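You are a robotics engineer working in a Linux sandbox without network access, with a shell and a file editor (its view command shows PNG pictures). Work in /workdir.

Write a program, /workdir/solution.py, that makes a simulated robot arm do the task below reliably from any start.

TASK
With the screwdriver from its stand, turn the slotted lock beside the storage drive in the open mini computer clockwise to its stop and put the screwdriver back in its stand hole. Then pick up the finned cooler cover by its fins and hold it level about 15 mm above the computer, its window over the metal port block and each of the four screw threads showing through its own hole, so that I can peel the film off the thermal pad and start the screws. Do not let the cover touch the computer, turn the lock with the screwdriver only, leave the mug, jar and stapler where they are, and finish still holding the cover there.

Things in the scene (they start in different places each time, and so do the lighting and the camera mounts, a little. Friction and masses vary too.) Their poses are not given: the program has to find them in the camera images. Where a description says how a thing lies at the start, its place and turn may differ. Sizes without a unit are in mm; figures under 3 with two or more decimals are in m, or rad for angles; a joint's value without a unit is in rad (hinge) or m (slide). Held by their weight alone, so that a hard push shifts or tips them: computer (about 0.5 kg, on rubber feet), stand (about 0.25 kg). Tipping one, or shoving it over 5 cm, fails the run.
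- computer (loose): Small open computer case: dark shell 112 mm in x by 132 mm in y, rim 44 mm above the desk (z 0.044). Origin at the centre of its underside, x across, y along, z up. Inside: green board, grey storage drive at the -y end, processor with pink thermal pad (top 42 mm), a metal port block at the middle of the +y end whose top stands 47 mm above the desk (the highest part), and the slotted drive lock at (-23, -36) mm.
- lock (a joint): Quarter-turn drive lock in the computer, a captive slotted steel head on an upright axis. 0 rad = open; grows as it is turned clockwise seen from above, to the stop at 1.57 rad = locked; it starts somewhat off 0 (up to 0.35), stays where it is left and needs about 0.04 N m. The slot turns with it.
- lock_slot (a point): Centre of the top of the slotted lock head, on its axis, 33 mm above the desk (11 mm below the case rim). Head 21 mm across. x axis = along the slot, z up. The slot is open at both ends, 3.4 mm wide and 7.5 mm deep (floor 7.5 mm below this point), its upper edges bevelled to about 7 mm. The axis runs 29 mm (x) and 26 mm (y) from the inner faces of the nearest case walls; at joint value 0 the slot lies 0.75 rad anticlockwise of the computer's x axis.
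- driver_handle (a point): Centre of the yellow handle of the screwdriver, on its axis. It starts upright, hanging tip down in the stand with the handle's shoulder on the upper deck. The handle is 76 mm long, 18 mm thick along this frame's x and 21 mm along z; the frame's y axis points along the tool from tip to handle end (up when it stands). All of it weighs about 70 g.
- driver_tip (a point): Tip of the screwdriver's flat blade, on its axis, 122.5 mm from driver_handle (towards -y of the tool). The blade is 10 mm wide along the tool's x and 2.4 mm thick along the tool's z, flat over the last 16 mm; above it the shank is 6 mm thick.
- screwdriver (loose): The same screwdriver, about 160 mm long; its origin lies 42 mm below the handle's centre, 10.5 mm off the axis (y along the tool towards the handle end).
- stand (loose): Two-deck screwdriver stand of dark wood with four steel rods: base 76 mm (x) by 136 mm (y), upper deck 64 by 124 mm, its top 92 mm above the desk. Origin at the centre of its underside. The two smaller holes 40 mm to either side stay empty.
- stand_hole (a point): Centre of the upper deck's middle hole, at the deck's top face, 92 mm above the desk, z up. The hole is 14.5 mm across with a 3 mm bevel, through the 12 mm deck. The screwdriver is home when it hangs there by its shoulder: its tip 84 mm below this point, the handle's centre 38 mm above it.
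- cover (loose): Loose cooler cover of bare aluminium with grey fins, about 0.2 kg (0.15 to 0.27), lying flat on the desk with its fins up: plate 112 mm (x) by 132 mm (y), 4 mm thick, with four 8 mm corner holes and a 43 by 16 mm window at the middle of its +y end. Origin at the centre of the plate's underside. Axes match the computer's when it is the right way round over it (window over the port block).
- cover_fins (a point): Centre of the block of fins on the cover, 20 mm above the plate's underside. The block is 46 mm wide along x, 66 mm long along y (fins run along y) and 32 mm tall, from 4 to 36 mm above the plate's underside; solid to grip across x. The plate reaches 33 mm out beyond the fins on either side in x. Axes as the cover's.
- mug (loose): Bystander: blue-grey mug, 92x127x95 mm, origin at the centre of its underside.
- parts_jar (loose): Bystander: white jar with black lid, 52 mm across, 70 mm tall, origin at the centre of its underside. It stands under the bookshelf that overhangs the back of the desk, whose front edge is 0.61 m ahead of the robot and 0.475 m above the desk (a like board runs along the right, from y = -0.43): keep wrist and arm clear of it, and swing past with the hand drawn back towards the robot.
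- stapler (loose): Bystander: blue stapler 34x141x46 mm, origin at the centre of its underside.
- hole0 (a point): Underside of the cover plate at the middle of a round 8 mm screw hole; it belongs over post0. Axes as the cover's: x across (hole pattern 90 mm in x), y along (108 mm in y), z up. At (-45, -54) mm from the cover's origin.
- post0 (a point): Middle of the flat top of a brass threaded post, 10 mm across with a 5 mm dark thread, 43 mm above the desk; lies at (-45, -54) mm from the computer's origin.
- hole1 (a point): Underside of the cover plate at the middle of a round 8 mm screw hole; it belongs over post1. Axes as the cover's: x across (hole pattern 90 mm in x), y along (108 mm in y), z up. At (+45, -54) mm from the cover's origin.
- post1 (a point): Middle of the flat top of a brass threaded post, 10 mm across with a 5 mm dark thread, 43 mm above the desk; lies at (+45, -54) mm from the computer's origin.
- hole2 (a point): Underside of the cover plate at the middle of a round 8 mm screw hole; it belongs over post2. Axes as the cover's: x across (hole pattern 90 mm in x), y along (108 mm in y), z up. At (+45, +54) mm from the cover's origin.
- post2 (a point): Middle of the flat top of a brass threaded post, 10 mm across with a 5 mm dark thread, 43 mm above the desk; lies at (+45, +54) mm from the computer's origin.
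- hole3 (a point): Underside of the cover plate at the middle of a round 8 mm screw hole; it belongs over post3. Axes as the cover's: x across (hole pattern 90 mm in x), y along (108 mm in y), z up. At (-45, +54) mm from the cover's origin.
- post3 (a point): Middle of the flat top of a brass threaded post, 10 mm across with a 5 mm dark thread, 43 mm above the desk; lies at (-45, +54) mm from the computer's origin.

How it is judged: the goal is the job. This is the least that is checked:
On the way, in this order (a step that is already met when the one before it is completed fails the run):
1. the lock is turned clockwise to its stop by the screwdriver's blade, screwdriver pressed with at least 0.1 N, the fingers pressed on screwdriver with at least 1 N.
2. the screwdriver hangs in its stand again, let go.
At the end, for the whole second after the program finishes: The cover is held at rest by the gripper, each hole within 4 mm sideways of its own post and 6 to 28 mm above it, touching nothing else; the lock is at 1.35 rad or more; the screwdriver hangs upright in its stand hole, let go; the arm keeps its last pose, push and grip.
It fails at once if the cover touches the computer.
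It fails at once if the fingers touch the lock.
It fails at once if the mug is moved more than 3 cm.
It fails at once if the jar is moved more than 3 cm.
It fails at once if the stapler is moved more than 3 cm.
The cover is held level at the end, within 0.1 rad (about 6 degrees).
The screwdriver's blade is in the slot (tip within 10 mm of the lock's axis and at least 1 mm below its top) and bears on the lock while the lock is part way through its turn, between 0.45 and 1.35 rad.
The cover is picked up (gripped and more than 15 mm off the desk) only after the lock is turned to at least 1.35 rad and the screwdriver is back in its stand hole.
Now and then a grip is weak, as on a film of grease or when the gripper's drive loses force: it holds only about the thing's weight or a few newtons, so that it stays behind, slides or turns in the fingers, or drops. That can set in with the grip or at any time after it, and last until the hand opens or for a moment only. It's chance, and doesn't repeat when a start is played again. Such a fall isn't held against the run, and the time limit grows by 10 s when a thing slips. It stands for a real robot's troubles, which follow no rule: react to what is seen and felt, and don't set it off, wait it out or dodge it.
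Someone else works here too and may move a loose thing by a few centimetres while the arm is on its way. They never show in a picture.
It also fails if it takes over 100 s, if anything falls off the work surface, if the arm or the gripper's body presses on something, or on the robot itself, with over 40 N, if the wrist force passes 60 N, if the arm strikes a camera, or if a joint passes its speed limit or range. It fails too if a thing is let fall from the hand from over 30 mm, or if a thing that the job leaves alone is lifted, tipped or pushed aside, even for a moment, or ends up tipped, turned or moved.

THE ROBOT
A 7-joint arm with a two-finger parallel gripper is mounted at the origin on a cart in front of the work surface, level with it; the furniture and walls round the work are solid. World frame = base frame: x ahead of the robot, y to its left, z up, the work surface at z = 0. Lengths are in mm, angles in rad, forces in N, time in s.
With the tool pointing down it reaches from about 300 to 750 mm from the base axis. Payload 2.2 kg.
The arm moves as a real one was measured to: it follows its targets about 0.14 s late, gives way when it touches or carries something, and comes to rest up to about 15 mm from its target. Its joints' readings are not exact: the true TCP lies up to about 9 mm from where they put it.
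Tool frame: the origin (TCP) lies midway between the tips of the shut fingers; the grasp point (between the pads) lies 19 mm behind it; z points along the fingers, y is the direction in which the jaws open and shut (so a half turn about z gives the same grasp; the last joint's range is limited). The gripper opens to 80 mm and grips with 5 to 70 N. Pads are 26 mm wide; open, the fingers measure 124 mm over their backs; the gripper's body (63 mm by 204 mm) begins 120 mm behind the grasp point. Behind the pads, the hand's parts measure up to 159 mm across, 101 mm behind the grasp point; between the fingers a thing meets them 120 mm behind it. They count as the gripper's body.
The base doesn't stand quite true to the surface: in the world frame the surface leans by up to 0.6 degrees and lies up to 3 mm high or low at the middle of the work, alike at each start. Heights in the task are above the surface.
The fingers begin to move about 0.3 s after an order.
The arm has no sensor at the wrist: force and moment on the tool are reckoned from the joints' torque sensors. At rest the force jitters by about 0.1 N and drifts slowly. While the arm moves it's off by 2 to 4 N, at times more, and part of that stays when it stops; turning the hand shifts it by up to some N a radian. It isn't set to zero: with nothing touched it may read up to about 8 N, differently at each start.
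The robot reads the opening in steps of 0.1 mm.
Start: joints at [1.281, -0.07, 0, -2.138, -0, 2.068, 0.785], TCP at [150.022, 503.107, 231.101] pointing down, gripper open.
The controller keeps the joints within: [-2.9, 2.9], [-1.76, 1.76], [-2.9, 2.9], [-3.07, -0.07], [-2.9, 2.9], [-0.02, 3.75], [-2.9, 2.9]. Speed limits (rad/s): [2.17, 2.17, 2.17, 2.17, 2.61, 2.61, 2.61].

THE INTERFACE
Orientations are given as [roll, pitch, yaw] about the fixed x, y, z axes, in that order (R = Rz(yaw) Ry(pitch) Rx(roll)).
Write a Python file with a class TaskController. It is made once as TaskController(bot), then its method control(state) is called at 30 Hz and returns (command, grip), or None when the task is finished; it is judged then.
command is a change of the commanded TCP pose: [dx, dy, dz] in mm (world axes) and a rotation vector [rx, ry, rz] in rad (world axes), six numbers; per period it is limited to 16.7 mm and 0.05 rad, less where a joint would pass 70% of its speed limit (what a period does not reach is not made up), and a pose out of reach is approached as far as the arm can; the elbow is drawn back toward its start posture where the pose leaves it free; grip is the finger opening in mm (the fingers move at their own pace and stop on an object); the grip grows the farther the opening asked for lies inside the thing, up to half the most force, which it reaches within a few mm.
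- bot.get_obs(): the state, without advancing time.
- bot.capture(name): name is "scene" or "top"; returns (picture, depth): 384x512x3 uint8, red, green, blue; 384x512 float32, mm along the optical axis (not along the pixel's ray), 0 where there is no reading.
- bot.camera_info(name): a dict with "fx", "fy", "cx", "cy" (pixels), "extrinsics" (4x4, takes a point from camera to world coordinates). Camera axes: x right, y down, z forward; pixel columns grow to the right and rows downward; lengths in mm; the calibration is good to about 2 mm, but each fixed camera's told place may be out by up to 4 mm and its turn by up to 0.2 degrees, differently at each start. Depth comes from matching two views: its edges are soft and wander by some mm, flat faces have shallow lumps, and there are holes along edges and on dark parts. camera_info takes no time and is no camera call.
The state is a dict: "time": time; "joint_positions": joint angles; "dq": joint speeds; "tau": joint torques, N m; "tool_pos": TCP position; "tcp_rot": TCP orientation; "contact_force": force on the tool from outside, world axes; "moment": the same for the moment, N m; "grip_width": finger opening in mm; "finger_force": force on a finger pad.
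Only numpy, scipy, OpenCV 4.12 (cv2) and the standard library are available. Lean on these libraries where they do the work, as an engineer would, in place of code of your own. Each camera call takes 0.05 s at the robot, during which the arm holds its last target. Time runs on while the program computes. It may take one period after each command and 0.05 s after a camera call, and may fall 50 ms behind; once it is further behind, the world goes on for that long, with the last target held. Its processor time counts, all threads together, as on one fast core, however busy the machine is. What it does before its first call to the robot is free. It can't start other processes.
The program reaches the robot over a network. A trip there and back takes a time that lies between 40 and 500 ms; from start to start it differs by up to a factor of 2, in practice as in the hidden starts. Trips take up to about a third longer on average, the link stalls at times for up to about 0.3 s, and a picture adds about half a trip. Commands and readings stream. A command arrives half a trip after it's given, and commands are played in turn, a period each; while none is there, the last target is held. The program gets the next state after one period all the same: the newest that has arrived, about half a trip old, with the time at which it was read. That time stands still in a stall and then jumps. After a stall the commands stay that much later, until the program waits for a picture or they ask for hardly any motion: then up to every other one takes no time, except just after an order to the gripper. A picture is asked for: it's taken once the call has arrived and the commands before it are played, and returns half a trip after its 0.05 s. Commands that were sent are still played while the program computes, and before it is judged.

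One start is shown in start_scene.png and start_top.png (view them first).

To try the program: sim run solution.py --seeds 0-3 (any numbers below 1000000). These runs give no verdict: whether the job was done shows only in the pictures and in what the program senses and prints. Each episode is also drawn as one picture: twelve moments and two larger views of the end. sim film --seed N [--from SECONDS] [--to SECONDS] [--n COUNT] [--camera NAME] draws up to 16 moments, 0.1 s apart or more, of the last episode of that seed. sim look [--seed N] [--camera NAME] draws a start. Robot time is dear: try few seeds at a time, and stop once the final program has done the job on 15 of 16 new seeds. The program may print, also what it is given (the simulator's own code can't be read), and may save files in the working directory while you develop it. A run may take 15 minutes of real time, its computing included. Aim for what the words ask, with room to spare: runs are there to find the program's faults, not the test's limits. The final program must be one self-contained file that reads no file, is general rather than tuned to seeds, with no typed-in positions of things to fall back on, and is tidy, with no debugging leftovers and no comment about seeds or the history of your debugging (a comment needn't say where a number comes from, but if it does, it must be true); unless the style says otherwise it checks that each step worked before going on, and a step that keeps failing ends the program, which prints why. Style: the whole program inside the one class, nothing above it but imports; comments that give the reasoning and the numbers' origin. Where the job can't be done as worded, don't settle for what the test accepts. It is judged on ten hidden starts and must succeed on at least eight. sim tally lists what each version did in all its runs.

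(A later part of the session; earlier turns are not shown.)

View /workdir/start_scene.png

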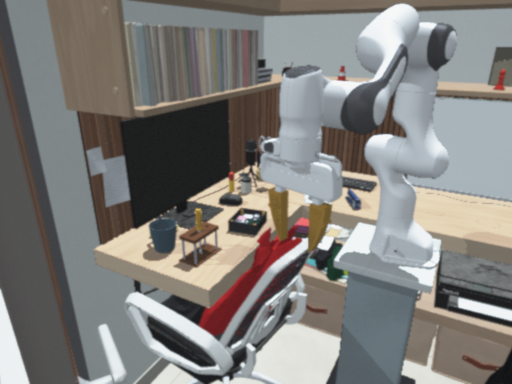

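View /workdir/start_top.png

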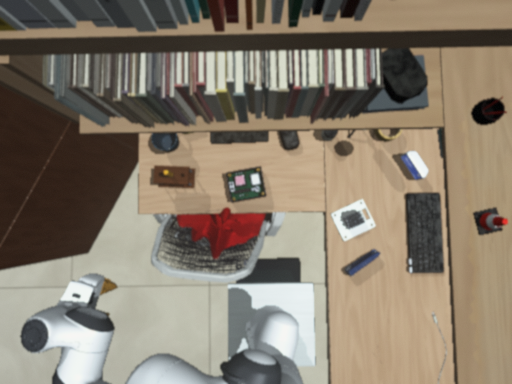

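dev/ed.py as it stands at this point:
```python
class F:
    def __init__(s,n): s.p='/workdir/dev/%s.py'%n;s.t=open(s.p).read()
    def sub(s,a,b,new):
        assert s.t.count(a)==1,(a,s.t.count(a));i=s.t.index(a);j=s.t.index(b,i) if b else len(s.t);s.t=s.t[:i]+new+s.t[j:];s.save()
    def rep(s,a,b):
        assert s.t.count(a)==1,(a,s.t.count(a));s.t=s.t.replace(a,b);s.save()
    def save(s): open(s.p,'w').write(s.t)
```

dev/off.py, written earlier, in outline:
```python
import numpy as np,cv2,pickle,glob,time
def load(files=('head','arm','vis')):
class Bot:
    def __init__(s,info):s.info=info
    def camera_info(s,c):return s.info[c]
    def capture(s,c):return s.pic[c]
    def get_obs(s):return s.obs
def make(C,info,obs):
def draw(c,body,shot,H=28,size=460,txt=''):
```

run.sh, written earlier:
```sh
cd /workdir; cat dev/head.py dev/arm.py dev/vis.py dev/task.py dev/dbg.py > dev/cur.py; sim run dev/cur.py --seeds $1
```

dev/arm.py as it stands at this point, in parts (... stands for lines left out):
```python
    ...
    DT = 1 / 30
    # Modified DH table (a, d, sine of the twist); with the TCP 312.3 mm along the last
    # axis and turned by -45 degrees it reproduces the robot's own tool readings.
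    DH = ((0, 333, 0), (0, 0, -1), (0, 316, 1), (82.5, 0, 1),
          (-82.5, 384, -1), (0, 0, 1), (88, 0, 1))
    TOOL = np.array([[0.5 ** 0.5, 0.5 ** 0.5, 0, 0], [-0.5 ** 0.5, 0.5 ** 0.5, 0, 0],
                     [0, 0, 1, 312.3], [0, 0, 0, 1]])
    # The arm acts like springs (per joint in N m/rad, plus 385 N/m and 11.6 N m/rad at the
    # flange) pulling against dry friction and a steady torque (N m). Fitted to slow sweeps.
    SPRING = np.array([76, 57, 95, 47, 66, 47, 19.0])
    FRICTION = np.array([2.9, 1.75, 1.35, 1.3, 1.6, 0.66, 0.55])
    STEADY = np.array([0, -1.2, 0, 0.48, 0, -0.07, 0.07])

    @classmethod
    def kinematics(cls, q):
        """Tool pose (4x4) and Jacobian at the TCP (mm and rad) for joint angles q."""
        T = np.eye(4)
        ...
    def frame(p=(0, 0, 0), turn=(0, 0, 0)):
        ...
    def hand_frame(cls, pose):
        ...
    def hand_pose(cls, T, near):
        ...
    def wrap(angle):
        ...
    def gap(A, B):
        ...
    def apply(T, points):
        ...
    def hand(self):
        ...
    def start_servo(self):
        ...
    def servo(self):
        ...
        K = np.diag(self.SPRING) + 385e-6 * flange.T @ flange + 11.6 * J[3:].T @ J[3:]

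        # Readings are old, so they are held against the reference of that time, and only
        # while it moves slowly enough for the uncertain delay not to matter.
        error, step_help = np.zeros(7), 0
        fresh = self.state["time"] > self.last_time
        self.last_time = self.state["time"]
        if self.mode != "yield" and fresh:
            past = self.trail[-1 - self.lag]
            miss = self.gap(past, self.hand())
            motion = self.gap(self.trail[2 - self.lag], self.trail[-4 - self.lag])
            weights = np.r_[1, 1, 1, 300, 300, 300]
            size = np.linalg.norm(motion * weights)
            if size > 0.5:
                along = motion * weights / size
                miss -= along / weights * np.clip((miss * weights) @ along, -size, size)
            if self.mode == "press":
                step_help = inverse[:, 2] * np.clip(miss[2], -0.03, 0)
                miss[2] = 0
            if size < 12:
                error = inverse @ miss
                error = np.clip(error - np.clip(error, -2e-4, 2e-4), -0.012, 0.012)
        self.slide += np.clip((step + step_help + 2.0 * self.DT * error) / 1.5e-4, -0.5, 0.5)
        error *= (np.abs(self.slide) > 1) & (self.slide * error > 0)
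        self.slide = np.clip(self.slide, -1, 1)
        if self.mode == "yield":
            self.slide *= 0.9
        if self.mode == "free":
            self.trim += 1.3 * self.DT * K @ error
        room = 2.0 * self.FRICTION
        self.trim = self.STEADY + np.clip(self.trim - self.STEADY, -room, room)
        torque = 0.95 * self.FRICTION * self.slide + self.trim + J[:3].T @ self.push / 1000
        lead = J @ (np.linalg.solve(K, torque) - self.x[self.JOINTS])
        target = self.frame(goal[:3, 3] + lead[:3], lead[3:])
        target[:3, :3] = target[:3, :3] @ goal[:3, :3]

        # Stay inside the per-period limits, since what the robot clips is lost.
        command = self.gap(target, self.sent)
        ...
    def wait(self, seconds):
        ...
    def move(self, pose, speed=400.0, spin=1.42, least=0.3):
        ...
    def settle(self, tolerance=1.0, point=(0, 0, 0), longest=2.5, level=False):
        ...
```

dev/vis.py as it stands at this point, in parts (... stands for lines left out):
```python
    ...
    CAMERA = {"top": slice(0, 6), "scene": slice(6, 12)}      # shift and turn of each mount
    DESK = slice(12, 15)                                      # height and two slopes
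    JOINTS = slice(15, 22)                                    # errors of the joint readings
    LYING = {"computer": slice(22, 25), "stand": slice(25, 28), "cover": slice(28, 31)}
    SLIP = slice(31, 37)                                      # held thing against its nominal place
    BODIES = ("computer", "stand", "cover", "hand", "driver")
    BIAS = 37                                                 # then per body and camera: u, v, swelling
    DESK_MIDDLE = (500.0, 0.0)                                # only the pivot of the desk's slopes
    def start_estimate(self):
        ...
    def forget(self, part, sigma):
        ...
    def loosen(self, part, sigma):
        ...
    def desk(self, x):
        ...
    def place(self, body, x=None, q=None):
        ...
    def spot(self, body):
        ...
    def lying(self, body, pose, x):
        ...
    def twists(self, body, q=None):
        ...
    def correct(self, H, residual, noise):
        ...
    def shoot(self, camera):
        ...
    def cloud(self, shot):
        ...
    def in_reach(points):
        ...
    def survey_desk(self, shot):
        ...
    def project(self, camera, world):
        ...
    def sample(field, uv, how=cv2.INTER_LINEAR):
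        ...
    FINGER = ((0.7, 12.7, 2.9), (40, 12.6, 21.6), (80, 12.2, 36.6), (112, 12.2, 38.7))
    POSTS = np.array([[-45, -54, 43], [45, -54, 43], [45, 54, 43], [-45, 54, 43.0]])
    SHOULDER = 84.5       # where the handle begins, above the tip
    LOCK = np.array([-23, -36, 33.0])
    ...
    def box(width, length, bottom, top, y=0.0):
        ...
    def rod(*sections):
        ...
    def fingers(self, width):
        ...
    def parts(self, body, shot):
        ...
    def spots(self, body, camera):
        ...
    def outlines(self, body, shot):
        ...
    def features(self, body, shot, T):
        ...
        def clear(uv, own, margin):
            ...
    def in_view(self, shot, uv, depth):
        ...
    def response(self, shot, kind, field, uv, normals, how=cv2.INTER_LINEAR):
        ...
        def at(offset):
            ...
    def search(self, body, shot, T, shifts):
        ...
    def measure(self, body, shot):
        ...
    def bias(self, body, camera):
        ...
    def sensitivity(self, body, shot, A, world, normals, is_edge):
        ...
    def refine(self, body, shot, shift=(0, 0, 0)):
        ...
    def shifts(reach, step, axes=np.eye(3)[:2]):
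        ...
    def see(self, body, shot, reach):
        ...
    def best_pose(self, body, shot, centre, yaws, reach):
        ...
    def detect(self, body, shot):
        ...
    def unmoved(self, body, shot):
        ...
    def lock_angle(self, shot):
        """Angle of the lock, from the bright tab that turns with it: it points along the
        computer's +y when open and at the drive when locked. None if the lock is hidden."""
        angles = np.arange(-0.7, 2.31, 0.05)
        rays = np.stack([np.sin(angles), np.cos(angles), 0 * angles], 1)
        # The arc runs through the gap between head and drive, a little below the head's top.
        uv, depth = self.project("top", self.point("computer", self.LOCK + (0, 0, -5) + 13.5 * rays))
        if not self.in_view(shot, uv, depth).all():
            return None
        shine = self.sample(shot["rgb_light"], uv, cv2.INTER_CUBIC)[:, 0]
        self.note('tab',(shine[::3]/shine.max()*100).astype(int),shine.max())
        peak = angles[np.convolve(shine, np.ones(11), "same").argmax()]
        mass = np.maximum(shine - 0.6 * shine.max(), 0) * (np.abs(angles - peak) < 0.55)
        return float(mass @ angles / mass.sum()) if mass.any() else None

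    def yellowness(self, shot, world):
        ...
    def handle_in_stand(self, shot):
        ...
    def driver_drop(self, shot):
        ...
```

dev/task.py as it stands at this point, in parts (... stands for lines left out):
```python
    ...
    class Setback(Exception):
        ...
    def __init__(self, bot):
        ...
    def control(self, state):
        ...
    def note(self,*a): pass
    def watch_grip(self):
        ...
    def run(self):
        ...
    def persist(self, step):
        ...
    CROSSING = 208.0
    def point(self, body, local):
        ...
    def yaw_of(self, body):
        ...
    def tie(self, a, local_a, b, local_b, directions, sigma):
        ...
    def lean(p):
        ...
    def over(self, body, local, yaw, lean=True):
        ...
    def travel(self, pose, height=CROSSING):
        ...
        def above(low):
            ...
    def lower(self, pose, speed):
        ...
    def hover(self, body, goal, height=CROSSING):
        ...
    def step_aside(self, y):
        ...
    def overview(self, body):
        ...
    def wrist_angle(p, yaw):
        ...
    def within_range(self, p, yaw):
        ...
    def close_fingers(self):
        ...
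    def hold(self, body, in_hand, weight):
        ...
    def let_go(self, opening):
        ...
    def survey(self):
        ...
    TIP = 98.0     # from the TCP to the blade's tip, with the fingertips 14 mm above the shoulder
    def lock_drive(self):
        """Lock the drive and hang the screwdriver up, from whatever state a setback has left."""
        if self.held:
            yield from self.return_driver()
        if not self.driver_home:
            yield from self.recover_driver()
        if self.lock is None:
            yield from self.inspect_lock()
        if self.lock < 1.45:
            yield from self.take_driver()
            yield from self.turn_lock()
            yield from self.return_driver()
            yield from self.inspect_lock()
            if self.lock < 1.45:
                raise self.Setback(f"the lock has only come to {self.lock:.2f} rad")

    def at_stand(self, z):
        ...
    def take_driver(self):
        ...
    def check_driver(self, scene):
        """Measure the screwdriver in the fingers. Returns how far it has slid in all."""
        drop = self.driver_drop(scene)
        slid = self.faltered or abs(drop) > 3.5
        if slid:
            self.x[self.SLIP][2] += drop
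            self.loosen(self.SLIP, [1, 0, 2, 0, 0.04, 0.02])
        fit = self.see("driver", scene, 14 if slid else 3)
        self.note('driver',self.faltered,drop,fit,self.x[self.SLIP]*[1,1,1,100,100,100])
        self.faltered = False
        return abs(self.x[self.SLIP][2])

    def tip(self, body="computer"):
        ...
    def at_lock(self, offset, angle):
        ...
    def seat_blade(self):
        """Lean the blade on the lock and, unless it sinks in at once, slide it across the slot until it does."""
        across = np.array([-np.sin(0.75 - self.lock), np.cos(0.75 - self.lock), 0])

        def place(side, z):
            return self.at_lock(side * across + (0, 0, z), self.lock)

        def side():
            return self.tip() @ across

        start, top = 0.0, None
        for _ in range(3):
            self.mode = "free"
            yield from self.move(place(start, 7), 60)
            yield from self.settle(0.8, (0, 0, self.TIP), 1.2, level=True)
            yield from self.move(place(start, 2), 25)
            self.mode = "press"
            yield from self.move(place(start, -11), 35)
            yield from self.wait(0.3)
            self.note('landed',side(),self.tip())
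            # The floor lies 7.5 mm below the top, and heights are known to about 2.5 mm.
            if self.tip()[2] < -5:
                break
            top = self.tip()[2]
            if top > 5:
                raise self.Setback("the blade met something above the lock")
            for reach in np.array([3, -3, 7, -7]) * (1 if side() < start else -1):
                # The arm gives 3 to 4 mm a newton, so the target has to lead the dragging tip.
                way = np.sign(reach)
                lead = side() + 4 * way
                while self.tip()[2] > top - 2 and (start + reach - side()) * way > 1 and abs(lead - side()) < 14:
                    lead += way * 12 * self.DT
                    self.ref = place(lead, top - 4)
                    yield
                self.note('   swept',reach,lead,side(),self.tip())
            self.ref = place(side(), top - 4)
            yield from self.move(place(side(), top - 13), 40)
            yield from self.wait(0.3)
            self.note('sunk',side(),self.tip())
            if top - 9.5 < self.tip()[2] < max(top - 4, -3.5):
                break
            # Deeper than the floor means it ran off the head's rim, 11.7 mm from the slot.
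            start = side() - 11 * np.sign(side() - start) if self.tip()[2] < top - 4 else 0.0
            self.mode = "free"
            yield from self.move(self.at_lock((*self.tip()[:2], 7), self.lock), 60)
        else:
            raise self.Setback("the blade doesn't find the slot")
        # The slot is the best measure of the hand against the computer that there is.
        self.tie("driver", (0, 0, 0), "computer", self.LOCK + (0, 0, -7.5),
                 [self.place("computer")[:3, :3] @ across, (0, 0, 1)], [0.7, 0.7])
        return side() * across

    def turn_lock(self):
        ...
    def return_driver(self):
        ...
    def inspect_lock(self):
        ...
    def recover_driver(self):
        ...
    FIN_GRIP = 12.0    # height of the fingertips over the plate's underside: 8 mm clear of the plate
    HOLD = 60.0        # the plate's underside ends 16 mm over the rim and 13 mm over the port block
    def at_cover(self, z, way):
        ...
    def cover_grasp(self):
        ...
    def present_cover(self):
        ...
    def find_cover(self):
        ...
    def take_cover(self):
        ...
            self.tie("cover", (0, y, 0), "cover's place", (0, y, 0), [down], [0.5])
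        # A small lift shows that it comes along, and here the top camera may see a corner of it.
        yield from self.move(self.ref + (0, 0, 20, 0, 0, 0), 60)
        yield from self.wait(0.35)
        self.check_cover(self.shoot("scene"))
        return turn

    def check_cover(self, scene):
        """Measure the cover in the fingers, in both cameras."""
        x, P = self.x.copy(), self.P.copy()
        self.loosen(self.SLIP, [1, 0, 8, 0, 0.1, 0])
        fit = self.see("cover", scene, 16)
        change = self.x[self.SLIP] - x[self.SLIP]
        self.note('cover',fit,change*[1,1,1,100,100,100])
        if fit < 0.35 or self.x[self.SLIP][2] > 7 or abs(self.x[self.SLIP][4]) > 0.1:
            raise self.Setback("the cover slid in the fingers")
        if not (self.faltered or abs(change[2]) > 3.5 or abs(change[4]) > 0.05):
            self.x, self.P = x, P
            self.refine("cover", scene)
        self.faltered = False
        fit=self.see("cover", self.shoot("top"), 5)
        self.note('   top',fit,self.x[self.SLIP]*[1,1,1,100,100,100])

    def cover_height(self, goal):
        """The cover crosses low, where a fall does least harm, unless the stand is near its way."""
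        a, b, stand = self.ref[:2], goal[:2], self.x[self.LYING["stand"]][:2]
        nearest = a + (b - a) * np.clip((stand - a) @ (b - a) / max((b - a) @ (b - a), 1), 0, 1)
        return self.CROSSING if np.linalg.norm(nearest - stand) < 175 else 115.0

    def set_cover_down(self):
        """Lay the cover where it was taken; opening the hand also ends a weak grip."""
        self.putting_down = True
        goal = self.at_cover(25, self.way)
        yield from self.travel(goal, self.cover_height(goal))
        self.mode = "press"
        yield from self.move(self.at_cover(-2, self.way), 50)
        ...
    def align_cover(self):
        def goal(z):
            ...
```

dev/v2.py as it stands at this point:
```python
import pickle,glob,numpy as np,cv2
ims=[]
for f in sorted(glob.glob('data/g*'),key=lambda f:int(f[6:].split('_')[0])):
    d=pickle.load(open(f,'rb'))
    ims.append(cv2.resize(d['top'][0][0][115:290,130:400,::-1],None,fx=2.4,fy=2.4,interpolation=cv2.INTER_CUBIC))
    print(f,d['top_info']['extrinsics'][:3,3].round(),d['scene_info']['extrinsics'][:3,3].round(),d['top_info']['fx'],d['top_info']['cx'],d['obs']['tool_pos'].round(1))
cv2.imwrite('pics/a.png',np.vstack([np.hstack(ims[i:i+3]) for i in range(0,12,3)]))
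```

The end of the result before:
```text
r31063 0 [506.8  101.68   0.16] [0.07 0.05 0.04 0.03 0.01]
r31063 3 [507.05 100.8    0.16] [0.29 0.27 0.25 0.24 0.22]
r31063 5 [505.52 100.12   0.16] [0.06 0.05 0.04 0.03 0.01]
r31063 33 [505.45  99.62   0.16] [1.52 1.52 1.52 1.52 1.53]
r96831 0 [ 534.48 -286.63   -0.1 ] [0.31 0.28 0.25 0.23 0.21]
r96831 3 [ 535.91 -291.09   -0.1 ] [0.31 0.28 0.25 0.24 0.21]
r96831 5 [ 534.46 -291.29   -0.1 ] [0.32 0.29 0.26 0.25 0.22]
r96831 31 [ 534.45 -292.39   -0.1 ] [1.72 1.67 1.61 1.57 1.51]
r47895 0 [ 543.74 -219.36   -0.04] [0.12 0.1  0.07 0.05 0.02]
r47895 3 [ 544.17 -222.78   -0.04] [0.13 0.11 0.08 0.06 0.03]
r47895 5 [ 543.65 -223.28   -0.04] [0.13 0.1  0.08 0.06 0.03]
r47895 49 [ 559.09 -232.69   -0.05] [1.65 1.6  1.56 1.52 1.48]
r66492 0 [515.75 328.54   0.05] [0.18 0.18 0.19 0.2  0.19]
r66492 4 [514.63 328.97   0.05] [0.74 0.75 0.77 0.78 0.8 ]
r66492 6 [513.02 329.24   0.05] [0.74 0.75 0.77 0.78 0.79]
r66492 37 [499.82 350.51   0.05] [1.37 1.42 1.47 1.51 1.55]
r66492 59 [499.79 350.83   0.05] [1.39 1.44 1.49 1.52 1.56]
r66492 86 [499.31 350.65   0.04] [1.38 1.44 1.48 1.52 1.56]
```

```bash
cd /workdir/dev; python3 - <<'E'
from ed import F
a,v,t=F('arm'),F('vis'),F('task')
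a.rep("FRICTION = np.array([2.9, 1.75,","FRICTION = np.array([1.6, 1.75,")
a.rep("pulling against dry friction and a steady torque (N m). Fitted to slow sweeps.","pulling against dry friction and a steady torque (N m). Fitted to slow sweeps,\n    # but for joint 1's friction (2.9): in small sideways moves joint 3 gives way before it.")
a.rep('''        if self.mode != "yield" and fresh:''','''        if fresh:''')
a.rep('''            if self.mode == "press":''','''            if self.mode != "free":''')
a.rep('''        if self.mode == "yield":
            self.slide *= 0.9
        if self.mode == "free":''','''        if self.mode != "drag":''')
a.rep("        room = 2.0 * self.FRICTION\n","        room = 2.0 * self.FRICTION\n")
a.rep("0.95 * self.FRICTION","0.9 * self.FRICTION")
v.rep('''        # The arc runs through the gap between head and drive, a little below the head's top.
        uv, depth = self.project("top", self.point("computer", self.LOCK + (0, 0, -5) + 13.5 * rays))''','''        # The arc runs through the gap between head and drive.
        uv, depth = self.project("top", self.point("computer", self.LOCK + 13.5 * rays))''')
v.rep("        self.note('tab',(shine[::3]/shine.max()*100).astype(int),shine.max())\n","")
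t.t=t.t.replace("self.lock < 1.45","self.lock < 1.42");t.save()
t.sub('        start, top = 0.0, None','        # The slot is the best','''        start = 0.0
        for _ in range(3):
            self.mode = "free"
            yield from self.move(place(start, 7), 60)
            yield from self.settle(0.8, (0, 0, self.TIP), 1.2, level=True)
            yield from self.move(place(start, 2), 25)
            self.mode = "press"
            yield from self.move(place(start, -12), 35)
            yield from self.wait(0.3)
            top = self.tip()[2]
            self.note('landed',side(),self.tip())
            if not -11 < top < 8:
                raise self.Setback("the blade didn't meet the lock at the expected height")
            # The floor lies 7.5 mm below the top, and heights are known to about 2.5 mm.
            if top < -4.5:
                break
            self.mode, passed = "drag", [side()]
            yield from self.move(place(side(), top - 3.5))
            for reach in np.array([3, -3, 7, -7]) * (1 if side() < start else -1):
                # The arm gives 3 to 4 mm a newton, so the target has to lead the dragging tip.
                way = np.sign(reach)
                lead = side() + 2 * way
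                while self.tip()[2] > top - 1.5 and (start + reach - side()) * way > 1 and abs(lead - side()) < 13:
                    lead += way * 11 * self.DT
                    self.ref = place(lead, top - 3.5)
                    passed.append(side())
                    yield
                self.note('   swept',reach,lead,side(),self.tip())
            self.ref, self.mode = place(side(), top - 3.5), "press"
            yield from self.move(place(side(), top - 13), 40)
            yield from self.wait(0.4)
            sunk = top - self.tip()[2]
            self.note('sunk',side(),self.tip())
            # A blade that wouldn't slide either way was in the slot all along.
            if 4 < sunk < 9.5 or sunk < 4 and np.ptp(passed) < 3:
                break
            # Deeper than the floor means it ran off the head's rim, 11.7 mm from the slot.
            start = side() - 11 * np.sign(side() - start) if sunk > 4 else 0.0
            self.mode = "free"
            yield from self.move(self.at_lock((*self.tip()[:2], 7), self.lock), 60)
        else:
            raise self.Setback("the blade doesn't find the slot")
''')
t.rep("slid = self.faltered or abs(drop) > 3.5","slid = self.faltered or abs(drop) > 5")
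t.sub('    def check_cover','    def cover_height','''    def check_cover(self, scene):
        """See that the cover hasn't sunk or tipped in the fingers, and measure it in both cameras."""
        x, P = self.x.copy(), self.P.copy()
        drops, guesses = np.arange(0, 21, 2.0), []
        for tip in np.arange(-0.35, 0.36, 0.07):
            self.x[self.SLIP][4] = tip
            T = self.place("cover", q=scene["q"])
            score = self.search("cover", scene, T, np.outer(drops, (0, 0, -1)))
            guesses.append((score.max(), drops[score.argmax()], tip))
        _, drop, tip = max(guesses)
        self.x[self.SLIP][[2, 4]] = x[self.SLIP][2] + drop, tip
        self.loosen(self.SLIP, [1, 0, 2, 0, 0.04, 0])
        other = self.refine("cover", scene)
        drop, tip = (self.x - x)[self.SLIP][[2, 4]]
        self.x, self.P = x, P
        fit = self.refine("cover", scene)
        self.note('cover',fit,other,drop,tip)
        # Things in the background spoil either fit, so the slip has to fit clearly better.
        if fit < 0.25 or other > fit + 0.15 and (drop > 3 or abs(tip) > 0.04):
            raise self.Setback("the cover slid in the fingers")
        fit=self.refine("cover", self.shoot("top"))
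        self.note('   top',fit,self.x[self.SLIP]*[1,1,1,100,100,100])

''')
E
cd ..; bash dev/run.sh 1-4
```

```text
seed 1: ran (90.01 s, 0.46 s of it while the program computed)
  peaks (forces smoothed over 0.04 s; joint_speed as a share of its limit): {'wrist_N': 8.95, 'joint_speed': 0.51}
  printed:
      0.3 found [ 533.36 -286.99   -0.1   503.95  -27.44   -0.07  511.27  303.15    2.17] 0.231
      3.6 hand [0.87 0.93]
      5.5 hand [0.89 0.85]
      8.0 unmoved stand 0.718 0.718 0.795 [-1.3   2.84  0.  ]
     11.7 closed 16.16
     11.8 FALTER 14.484 17.271
     13.3 driver True 1.5 0.727 [-0.4  -0.01  1.58  0.   -0.16  0.  ]
     15.9 unmoved computer 0.605 0.605 0.903 [ 1.47 -1.28 -0.  ]
     15.9 driver False 1.5 1.0 [-0.83  0.03  1.65 -0.07 -1.08 -0.04]
     18.3 landed -1.414 [ 0.55 -1.31  2.21]
     19.6    swept 3 11.185 2.211 [-0.78  2.1   2.88]
     20.4    swept -3 -8.955 -2.034 [ 1.07 -1.73  2.84]
     20.6    swept 7 2.166 -4.431 [ 0.99 -4.54  0.28]
     20.6    swept -7 -6.431 -4.431 [ 0.99 -4.54  0.28]
     21.4 sunk -4.847 [ 2.34 -4.25 -4.7 ]
     21.4 seat [  0.12  -0.21 -12.  ] [-0.04 -0.3  -7.16]
     24.6 turned [ 3.86 -1.79 -7.18] [-4.97 -1.67  1.16]
     27.9 unmoved stand 0.651 0.703 0.742 [-1.33  1.47  0.01]
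     27.9 driver False -1.5 0.909 [-1.36  0.    4.01 -0.06  2.7  -0.07]
     34.1 lock here 1.584 [ 0.02  0.03 -0.  ]
     37.8 unmoved cover 0.897 0.897 1.0 [-1.23  1.88 -0.01]
     40.1 closed 43.632
     41.5 cover 1.0 0.974 1.349 0.011
     41.7    top 1.0 [ 0.14 -0.02  0.3  -0.06  0.35  0.06]
     47.7 unmoved computer 0.54 0.54 0.84 [ 1.12 -3.12  0.  ]
     47.7 cover 0.56 0.792 10.895 -0.157
    At 47.7 s: the cover slid in the fingers
     56.4 unmoved cover 0.906 0.906 1.0 [ 0.1   0.81 -0.01]
     58.9 closed 43.632
     60.1 cover 1.0 1.0 1.002 0.007
     60.3    top 1.0 [ 0.28 -0.   -0.05 -0.04  0.3   0.03]
     66.4 unmoved computer 0.516 0.516 0.833 [ 0.9  -2.45  0.  ]
     66.4 cover 0.6 0.792 9.418 -0.152
    At 66.4 s: the cover slid in the fingers
     74.9 unmoved cover 0.903 0.903 1.0 [ 0.74  0.93 -0.  ]
     77.4 closed 43.632
     78.5 cover 1.0 1.0 0.754 0.008
     78.7    top 1.0 [ 0.44 -0.   -0.26  0.01  0.46  0.06]
     84.9 unmoved computer 0.54 0.54 0.8 [ 0.73 -2.03  0.  ]
     84.9 cover 0.565 0.682 9.371 -0.153
     85.1    top 0.0 [ 0.36 -0.   -0.22  0.03  0.49  0.07]
     87.5 unmoved computer 0.422 0.452 0.733 [ 0.99 -2.45  0.  ]
     87.5 cover 0.636 0.591 2.999 -0.014
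     87.7    top 0.0 [ 0.26 -0.02 -0.19  0.08  0.47  0.07]
     87.7 final [ 0.04  0.51 16.47  0.04  0.53 16.39  0.02  0.53 16.57  0.02  0.51 16.65]
     88.3 unmoved computer 0.463 0.463 0.733 [ 0.89 -2.11  0.  ]
     88.3 cover 0.652 0.652 2.958 -0.015
     88.6    top 0.0 [ 0.18 -0.03 -0.16  0.11  0.44  0.08]
     88.6 final [ 0.28  0.27 16.41  0.28  0.28 16.41  0.27  0.28 16.49  0.27  0.27 16.49]
    Done at 88.6 s: holes within 0.4 mm of the posts.
    LOG r96831
seed 2: ran (71.69 s, 0.41 s of it while the program computed)
  peaks (forces smoothed over 0.04 s; joint_speed as a share of its limit): {'wrist_N': 7.57, 'joint_speed': 0.45}; upsets: ['computer was moved 19 mm at 16.3 s']
  printed:
      0.4 found [ 542.64 -219.69   -0.04  497.89  333.81    0.    480.66   78.27   -3.13] 0.052
      3.5 hand [0.57 0.77]
      5.4 hand [0.65 0.87]
      8.1 unmoved stand 0.796 0.796 0.862 [-1.11  2.08 -0.  ]
     11.8 closed 16.16
     11.9 FALTER 7.798 17.675
     13.3 driver True 5.5 1.0 [ 0.39  0.03  5.43 -0.01  1.02  0.02]
     17.4 unmoved computer 0.512 0.833 0.978 [15.01 -7.04 -0.04]
     19.9 overview computer [16.62 -8.51  0.11]
     22.7 unmoved computer 0.813 0.813 0.978 [-0.73  0.86 -0.01]
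     22.7 driver False 0.5 1.0 [-0.15  0.1   5.53 -0.08  0.39  0.01]
     25.7 landed -0.494 [ 0.37 -0.33  0.19]
     26.9    swept 3 10.602 2.079 [-1.26  1.66  0.57]
     27.7    swept -3 -9.454 -2.248 [ 1.39 -1.77  0.56]
     27.9    swept 7 1.952 -4.049 [ 2.28 -3.37 -1.81]
     27.9    swept -7 -6.049 -4.049 [ 2.28 -3.37 -1.81]
     28.7 sunk -4.523 [ 3.35 -3.09 -7.08]
     28.7 seat [  0.21  -0.25 -12.  ] [ 0.89  0.31 -7.44]
     32.2 turned [ 3.07 -2.2  -7.34] [-1.13 -1.34 -0.91]
     37.5 unmoved stand 0.797 0.797 0.921 [-1.21  1.64 -0.01]
     37.5 driver False -0.5 1.0 [ 0.05  0.09  5.85 -0.    2.3  -0.07]
     42.5 lock here 1.557 [-0.01  0.13 -0.  ]
     46.0 unmoved cover 0.88 0.88 0.781 [-0.41  1.45 -0.  ]
     48.1 closed 43.632
     48.8 FALTER 24.804 44.137
     49.2 cover 0.0 0.806 18.052 -0.005
    At 49.2 s: the cover slid in the fingers
    At 49.7 s: the cover slipped out of the fingers
     56.3 unmoved cover 0.717 0.717 0.812 [-0.18  2.32 -0.02]
     58.4 closed 43.632
     59.6 cover 0.839 0.839 1.4 0.009
     59.8    top 1.0 [ 0.61  0.03  0.79 -0.06  0.15  0.06]
     64.8 unmoved computer 0.832 0.832 0.925 [-0.51 -0.26 -0.02]
     64.8 cover 0.8 0.769 -0.581 0.054
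     65.0    top 0.0 [ 0.26  0.03  0.81 -0.11  0.15  0.08]
     68.0 unmoved computer 0.828 0.828 0.897 [-0.06  0.45  0.01]
     68.0 cover 0.88 0.92 1.674 -0.013
     68.2    top 0.0 [ 0.05  0.02  0.78 -0.12 -0.    0.13]
     68.2 final [ 0.82  0.1  16.75  0.82 -0.06 16.82  1.   -0.06 17.04  1.    0.1  16.98]
     70.1 unmoved computer 0.823 0.823 0.897 [0.04 0.42 0.01]
     70.1 cover 0.88 0.88 1.344 -0.009
     70.3    top 0.0 [-0.08  0.02  0.75 -0.14 -0.1   0.18]
     70.3 final [ 0.08  0.04 16.94  0.08 -0.1  16.89  0.25 -0.1  17.03  0.25  0.04 17.08]
    Done at 70.3 s: holes within 0.3 mm of the posts.
    LOG r47895
seed 3: ran (59.37 s, 0.6 s of it while the program computed)
  peaks (forces smoothed over 0.04 s; joint_speed as a share of its limit): {'wrist_N': 8.48, 'joint_speed': 0.52}; upsets: ['computer was moved 25 mm at 1.7 s']
  printed:
      0.4 found [ 514.66  326.83    0.05  526.2   -31.66    0.01  528.62 -288.33    0.41] 0.196
      3.8 hand [0.94 0.72]
      6.0 hand [0.76 0.79]
      8.8 unmoved stand 0.844 0.844 0.932 [ 0.97 -2.01  0.  ]
     12.6 closed 16.16
     14.2 driver False -3.5 1.0 [-0.04  0.02  0.   -0.   -0.02  0.  ]
     17.4 unmoved computer 0.239 0.915 0.138 [-5.35 12.02 -0.03]
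     19.6 overview computer [-12.58  20.71  -0.19]
     22.4 unmoved computer 0.915 0.915 1.0 [-0.42  1.67  0.01]
     22.4 driver False -0.5 1.0 [ 0.03  0.01  0.11 -0.   -0.02  0.  ]
     24.9 landed -0.075 [-0.13 -0.17  0.81]
     25.6    swept 3 7.056 2.488 [-1.53  1.98  1.03]
     25.8    swept -3 -1.345 5.359 [-3.86  3.91 -0.84]
     25.8    swept 7 7.359 5.359 [-3.86  3.91 -0.84]
     25.8    swept -7 3.359 5.359 [-3.86  3.91 -0.84]
     26.6 sunk 4.426 [-1.72  4.14 -6.42]
     26.6 seat [ -0.53   0.85 -12.  ] [ 0.23  1.33 -7.  ]
     29.9 turned [ 1.02  1.18 -6.72] [ 1.43 -0.63  4.61]
     34.0 unmoved stand 0.944 0.944 0.935 [ 1.39 -0.82  0.01]
     34.0 driver False -3.5 0.818 [-0.58  0.01  0.44 -0.03 -0.9   0.  ]
     39.6 lock here 1.516 [ 0.07 -0.59 -0.  ]
     43.0 unmoved cover 0.654 0.654 0.9 [ 1.8  -3.11 -0.01]
     45.3 closed 43.935
     46.5 cover 0.895 0.895 -1.035 -0.011
     46.8    top 0.0 [-0.52 -0.    0.68  0.02 -0.06  0.04]
     52.9 unmoved computer 0.835 0.835 0.961 [ 0.32  0.82 -0.  ]
     52.9 cover 0.95 0.974 -0.574 0.01
     53.3    top 1.0 [-0.87  0.01  0.57  0.03  0.15  0.17]
     55.1 unmoved computer 0.852 0.852 1.0 [-0.68  0.39  0.01]
     55.1 cover 0.875 0.875 -0.332 0.007
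     55.5    top 1.0 [-1.18  0.01  0.41  0.07  0.27  0.23]
     55.5 final [ 0.4  -0.43 16.94  0.4  -0.82 16.99  0.87 -0.82 17.17  0.87 -0.43 17.12]
     56.4 unmoved computer 0.85 0.85 0.976 [-0.2   0.46  0.  ]
     56.4 cover 0.875 0.875 -0.074 0.004
     56.7    top 1.0 [-1.32  0.01  0.31  0.13  0.32  0.24]
     56.7 final [ 1.02 -0.04 17.64  1.02 -0.24 17.77  1.26 -0.24 17.89  1.26 -0.04 17.77]
     57.5 unmoved computer 0.85 0.85 0.976 [-0.56  0.46  0.01]
     57.5 cover 0.9 0.875 -0.33 0.005
     57.9    top 1.0 [-1.41  0.02  0.26  0.18  0.37  0.26]
     57.9 final [ 0.   -0.39 16.93  0.   -0.56 16.84  0.22 -0.56 16.87  0.22 -0.39 16.96]
    Done at 57.9 s: holes within 0.6 mm of the posts.
    LOG r66492
seed 4: ran (54.41 s, 0.44 s of it while the program computed)
  peaks (forces smoothed over 0.04 s; joint_speed as a share of its limit): {'wrist_N': 8.84, 'joint_speed': 0.51}
  printed:
      0.5 found [ 500.84  115.63   -0.19  550.14  277.64   -0.16  399.18 -299.35    1.88] 0.306
      3.7 hand [0.61 0.74]
      5.9 hand [0.7  0.79]
      8.9 unmoved stand 0.619 0.619 0.772 [-0.4   0.88  0.01]
     12.6 closed 16.16
     14.2 driver False -0.5 1.0 [-1.2   0.02 -0.06 -0.02  0.06  0.  ]
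     16.6 unmoved computer 0.77 0.77 0.907 [-0.51  1.22  0.  ]
     16.6 driver False -1.5 1.0 [-1.4   0.07  0.12 -0.08 -0.02 -0.01]
     19.4 landed 0.336 [-0.16  0.29 -1.51]
     20.1    swept -3 -6.474 -2.448 [ 1.21 -2.13 -1.09]
     20.6    swept 3 4.685 2.001 [ 0.38  2.39 -2.93]
     21.0    swept -7 -4.399 -2.049 [ 1.72 -1.45 -3.03]
     21.0    swept 7 -0.049 -2.049 [ 1.72 -1.45 -3.03]
     21.8 sunk -3.418 [ 1.81 -2.92 -8.61]
     21.8 seat [  0.35  -0.75 -12.  ] [-0.08 -0.95 -8.06]
     24.9 turned [ 1.56 -0.31 -7.77] [-1.71  3.5   1.04]
     28.3 unmoved stand 0.551 0.551 0.659 [-2.31  0.58 -0.01]
     28.3 driver False 0.5 0.909 [-1.08  0.08 -0.36 -0.07  0.81 -0.02]
     33.3 lock here 1.473 [-0.13  0.12 -0.  ]
     38.3 unmoved cover 0.92 0.92 1.0 [-1.44 -1.43 -0.01]
     41.0 closed 43.935
     42.3 cover 1.0 1.0 0.852 0.007
     42.5    top 1.0 [-0.52 -0.06 -1.    0.05 -0.01 -0.03]
     48.5 unmoved computer 0.69 0.69 0.891 [-0.27  0.73  0.03]
     48.5 cover 1.0 1.0 0.184 -0.014
     49.0    top 1.0 [-1.12 -0.04 -1.09  0.02 -0.37  0.04]
     51.7 unmoved computer 0.714 0.714 0.886 [-0.35  0.5   0.03]
     51.7 cover 0.844 0.844 0.138 -0.013
     52.0    top 1.0 [-0.97 -0.04 -1.09  0.04 -0.56  0.08]
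     52.0 final [-0.02 -0.19 16.79 -0.02 -0.63 16.75  0.52 -0.63 16.87  0.52 -0.19 16.91]
     52.6 unmoved computer 0.713 0.713 0.882 [-0.74  1.45  0.01]
     52.6 cover 0.812 0.75 0.795 -0.007
     53.0    top 1.0 [-0.89 -0.01 -1.11  0.01 -0.66  0.09]
     53.0 final [-0.19 -0.54 16.66 -0.19 -0.74 16.53  0.05 -0.74 16.58  0.05 -0.54 16.7 ]
    Done at 53.0 s: holes within 0.8 mm of the posts.
    LOG r34323
seed 1 drawn, picture: /workdir/pics/film_46_1.png
seed 2 drawn, picture: /workdir/pics/film_46_2.png
seed 3 drawn, picture: /workdir/pics/film_46_3.png
seed 4 drawn, picture: /workdir/pics/film_46_4.png
4 run
```

```bash
cd /workdir/dev; cat > t11.py <<'E'
from off import *
C=load();out=[];ims=[]
for f in sorted(glob.glob('../data/g*.pkl')):
    d=pickle.load(open(f,'rb'));c=make(C,{'top':d['top_info'],'scene':d['scene_info']},d['obs']);c.bot.pic={'top':d['top'],'scene':d['scene']}
    top=c.shoot('top');c.detect('computer',top);T=c.place('computer')
    c.x[c.bias('computer','top')]=0
    rows,w=c.measure('computer',top);world,n,off,sig,e=rows;b=c.apply(np.linalg.inv(T),world)
    r=[np.median(off[(e>0)&m]) for m in(b[:,1]>65,b[:,1]<-65,b[:,0]>55,b[:,0]<-55)]
    # rectified picture at z=43
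    g=np.stack(np.meshgrid(np.arange(80,-80,-.5),np.arange(70,-70,-.5)),-1);P=np.dstack([g[...,1],g[...,0],0*g[...,0]+43])
    im=c.sample(top['rgb'],c.project('top',c.apply(T,P))[0],cv2.INTER_CUBIC)
    pk=im[...,0]-im[...,1];m=(abs(P[...,0]-18)<28)&(abs(P[...,1]-22)<28);m=m&(pk>.4*pk[m].max())
    br=im[...,2];m2=(abs(P[...,0]-18)<20)&(abs(P[...,1]+36)<22);m2=m2&(br>.6*br[m2].max())
    ys=lambda m:(P[...,1][m].mean())
    out.append(np.r_[c.x[23],c.x[24],r,ys(m),ys(m2)])
    im=np.clip(im[...,::-1],0,255).astype('u1').copy()
    for p in C.POSTS: cv2.circle(im,(int((80-p[1])*2),int((70-p[0])*2)),10,(255,0,255),1)
    cv2.rectangle(im,(28,28),(292,252),(255,0,255),1);cv2.circle(im,(232,186),21,(255,0,255),1);cv2.putText(im,'%.0f'%c.x[23],(3,16),0,.55,(0,255,255),2)
    ims.append((c.x[23],cv2.resize(im,None,fx=1.5,fy=1.5)))
print('y yaw +y -y +x -x pad drive');print(np.array(sorted(out,key=lambda r:r[0])))
sheet([i for _,i in sorted(ims,key=lambda r:r[0])],4)
E
python3 t11.py
```

View /workdir/pics/a.png

```text
Traceback (most recent call last):
  File "/workdir/dev/t11.py", line 5, in <module>
    top=c.shoot('top');c.detect('computer',top);T=c.place('computer')
  File "sol", line 272, in shoot
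ValueError: too many values to unpack (expected 2)
```

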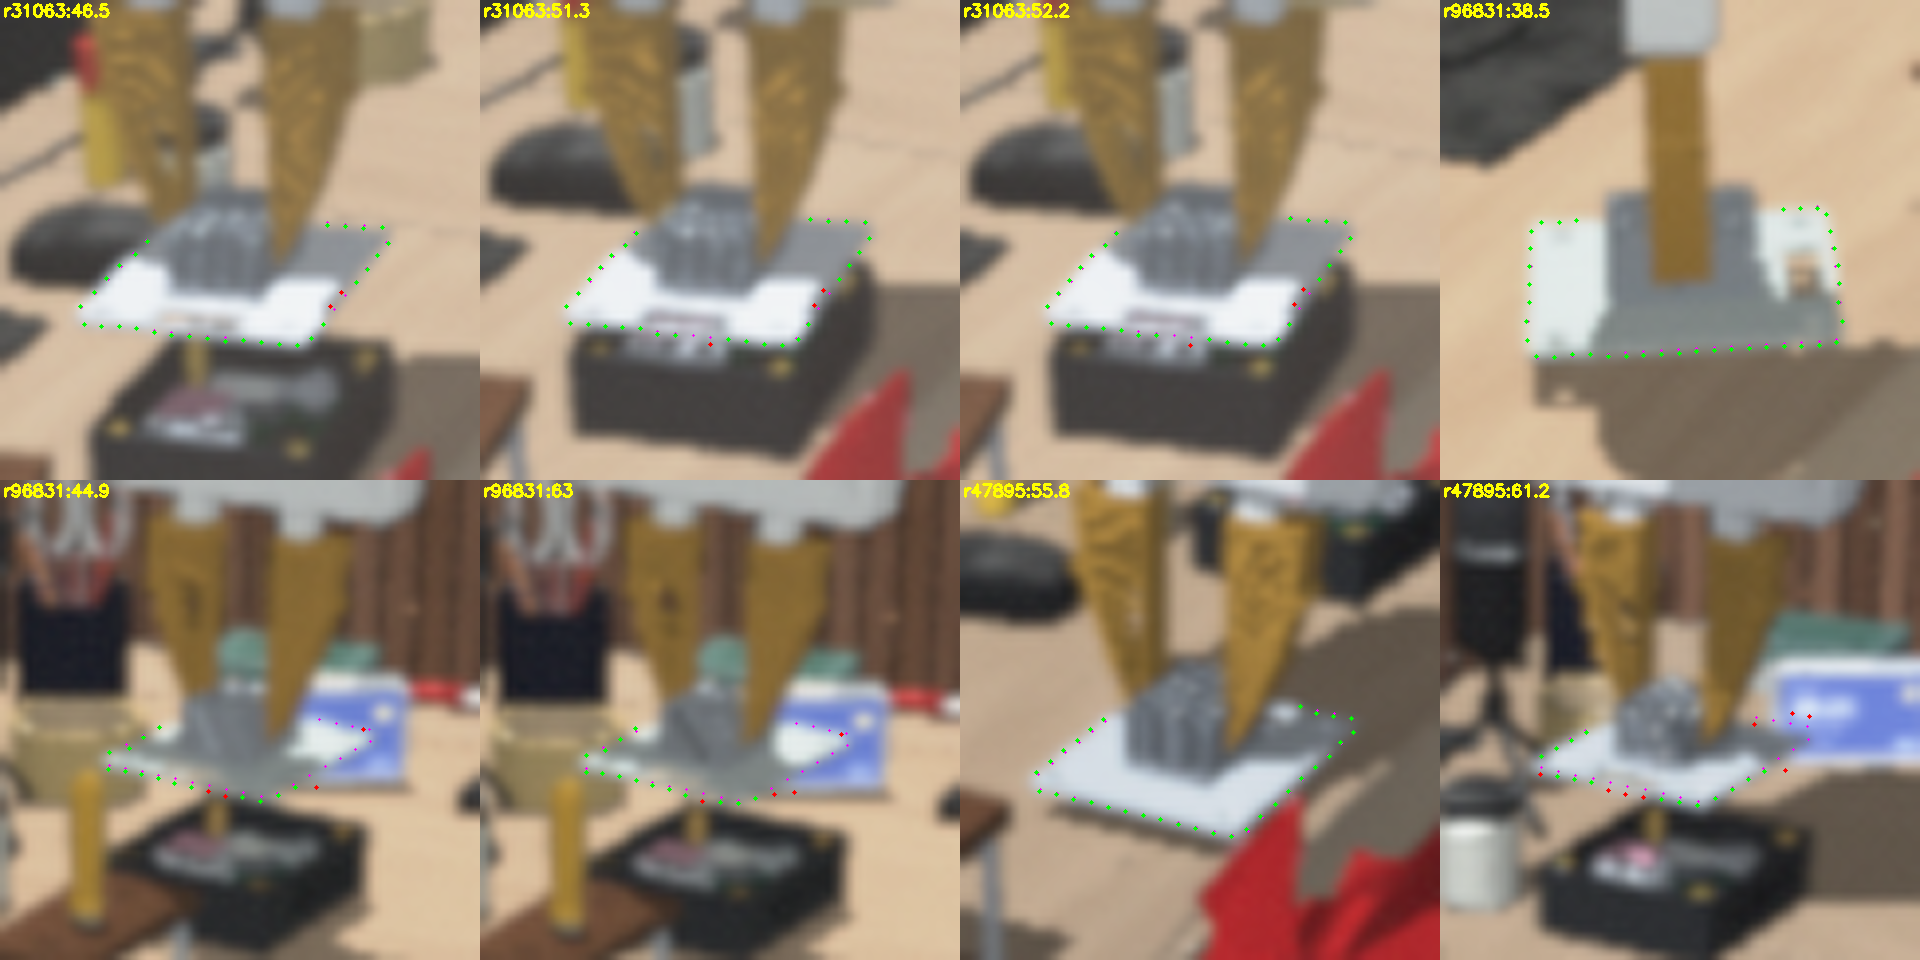

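```bash
cd /workdir/dev; cat grab.py | head -20; grep -n "pic" t1.py | head -3; sed -i "s/c.bot.pic={'top':d\['top'\],'scene':d\['scene'\]}/c.bot.pic={'top':d['top'][0]}/" t11.py; python3 t11.py
```

```text
import numpy as np, pickle, time, os
class TaskController:
    def __init__(self, bot):
        self.bot=bot
        self.n=0
        d={}
        d['obs']=bot.get_obs()
        pass
        for c in ['scene','top']:
            d[c+'_info']=bot.camera_info(c)
            d[c]=[]
            for i in range(2):
                d[c].append(bot.capture(c))
        k=len(os.listdir('/workdir/data'))
        pickle.dump(d,open('/workdir/data/g%d_%d.pkl'%(k,int(time.time()*1000)%100000),'wb'))
    def control(self,s):
        self.n+=1
        print(s["time"])
        if self.n>0: return None
        return np.zeros(6),80
4:    d=pickle.load(open(f,'rb'));c=make(C,{k:d[k+'_info'] for k in('top','scene')},d['obs']);c.bot.pic={k:d[k][0] for k in('top','scene')}
13:    d=pickle.load(open(f,'rb'));c=make(C,{k:d[k+'_info'] for k in('top','scene')},d['obs']);c.bot.pic={k:d[k][0] for k in('top','scene')}
y yaw +y -y +x -x pad drive
[[-347.13    0.24   -0.      0.37    0.1     1.49   19.47  -32.72]
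 [-303.69    0.14   -0.16    0.25    0.11    0.3    19.79  -32.99]
 [-287.74   -0.1     0.98    0.34    0.2     1.32   18.91  -33.53]
 [-241.18    0.08   -0.29    0.42    0.2     0.4    18.89  -33.84]
 [-231.43   -0.09   -0.04    0.22    0.26   -0.05   19.34  -33.94]
 [-222.7    -0.04   -0.03    0.5     0.28   -0.07   19.66  -33.91]
 [  48.26    0.17    0.83    0.22    0.16    0.11   19.89  -36.26]
 [ 100.43    0.16    0.3     1.59    0.29   -0.01   20.07  -35.96]
 [ 116.61   -0.19    0.14    0.4     0.3     0.23   19.76  -36.96]
 [ 312.41    0.23    0.37    0.07    0.29    0.26   20.15  -38.76]
 [ 325.69    0.04    0.36   -0.17    0.33    0.01   19.87  -38.65]
 [ 393.74    0.22    0.46   -0.2     0.31   -0.12   20.98  -39.38]]
```

View /workdir/pics/a.png

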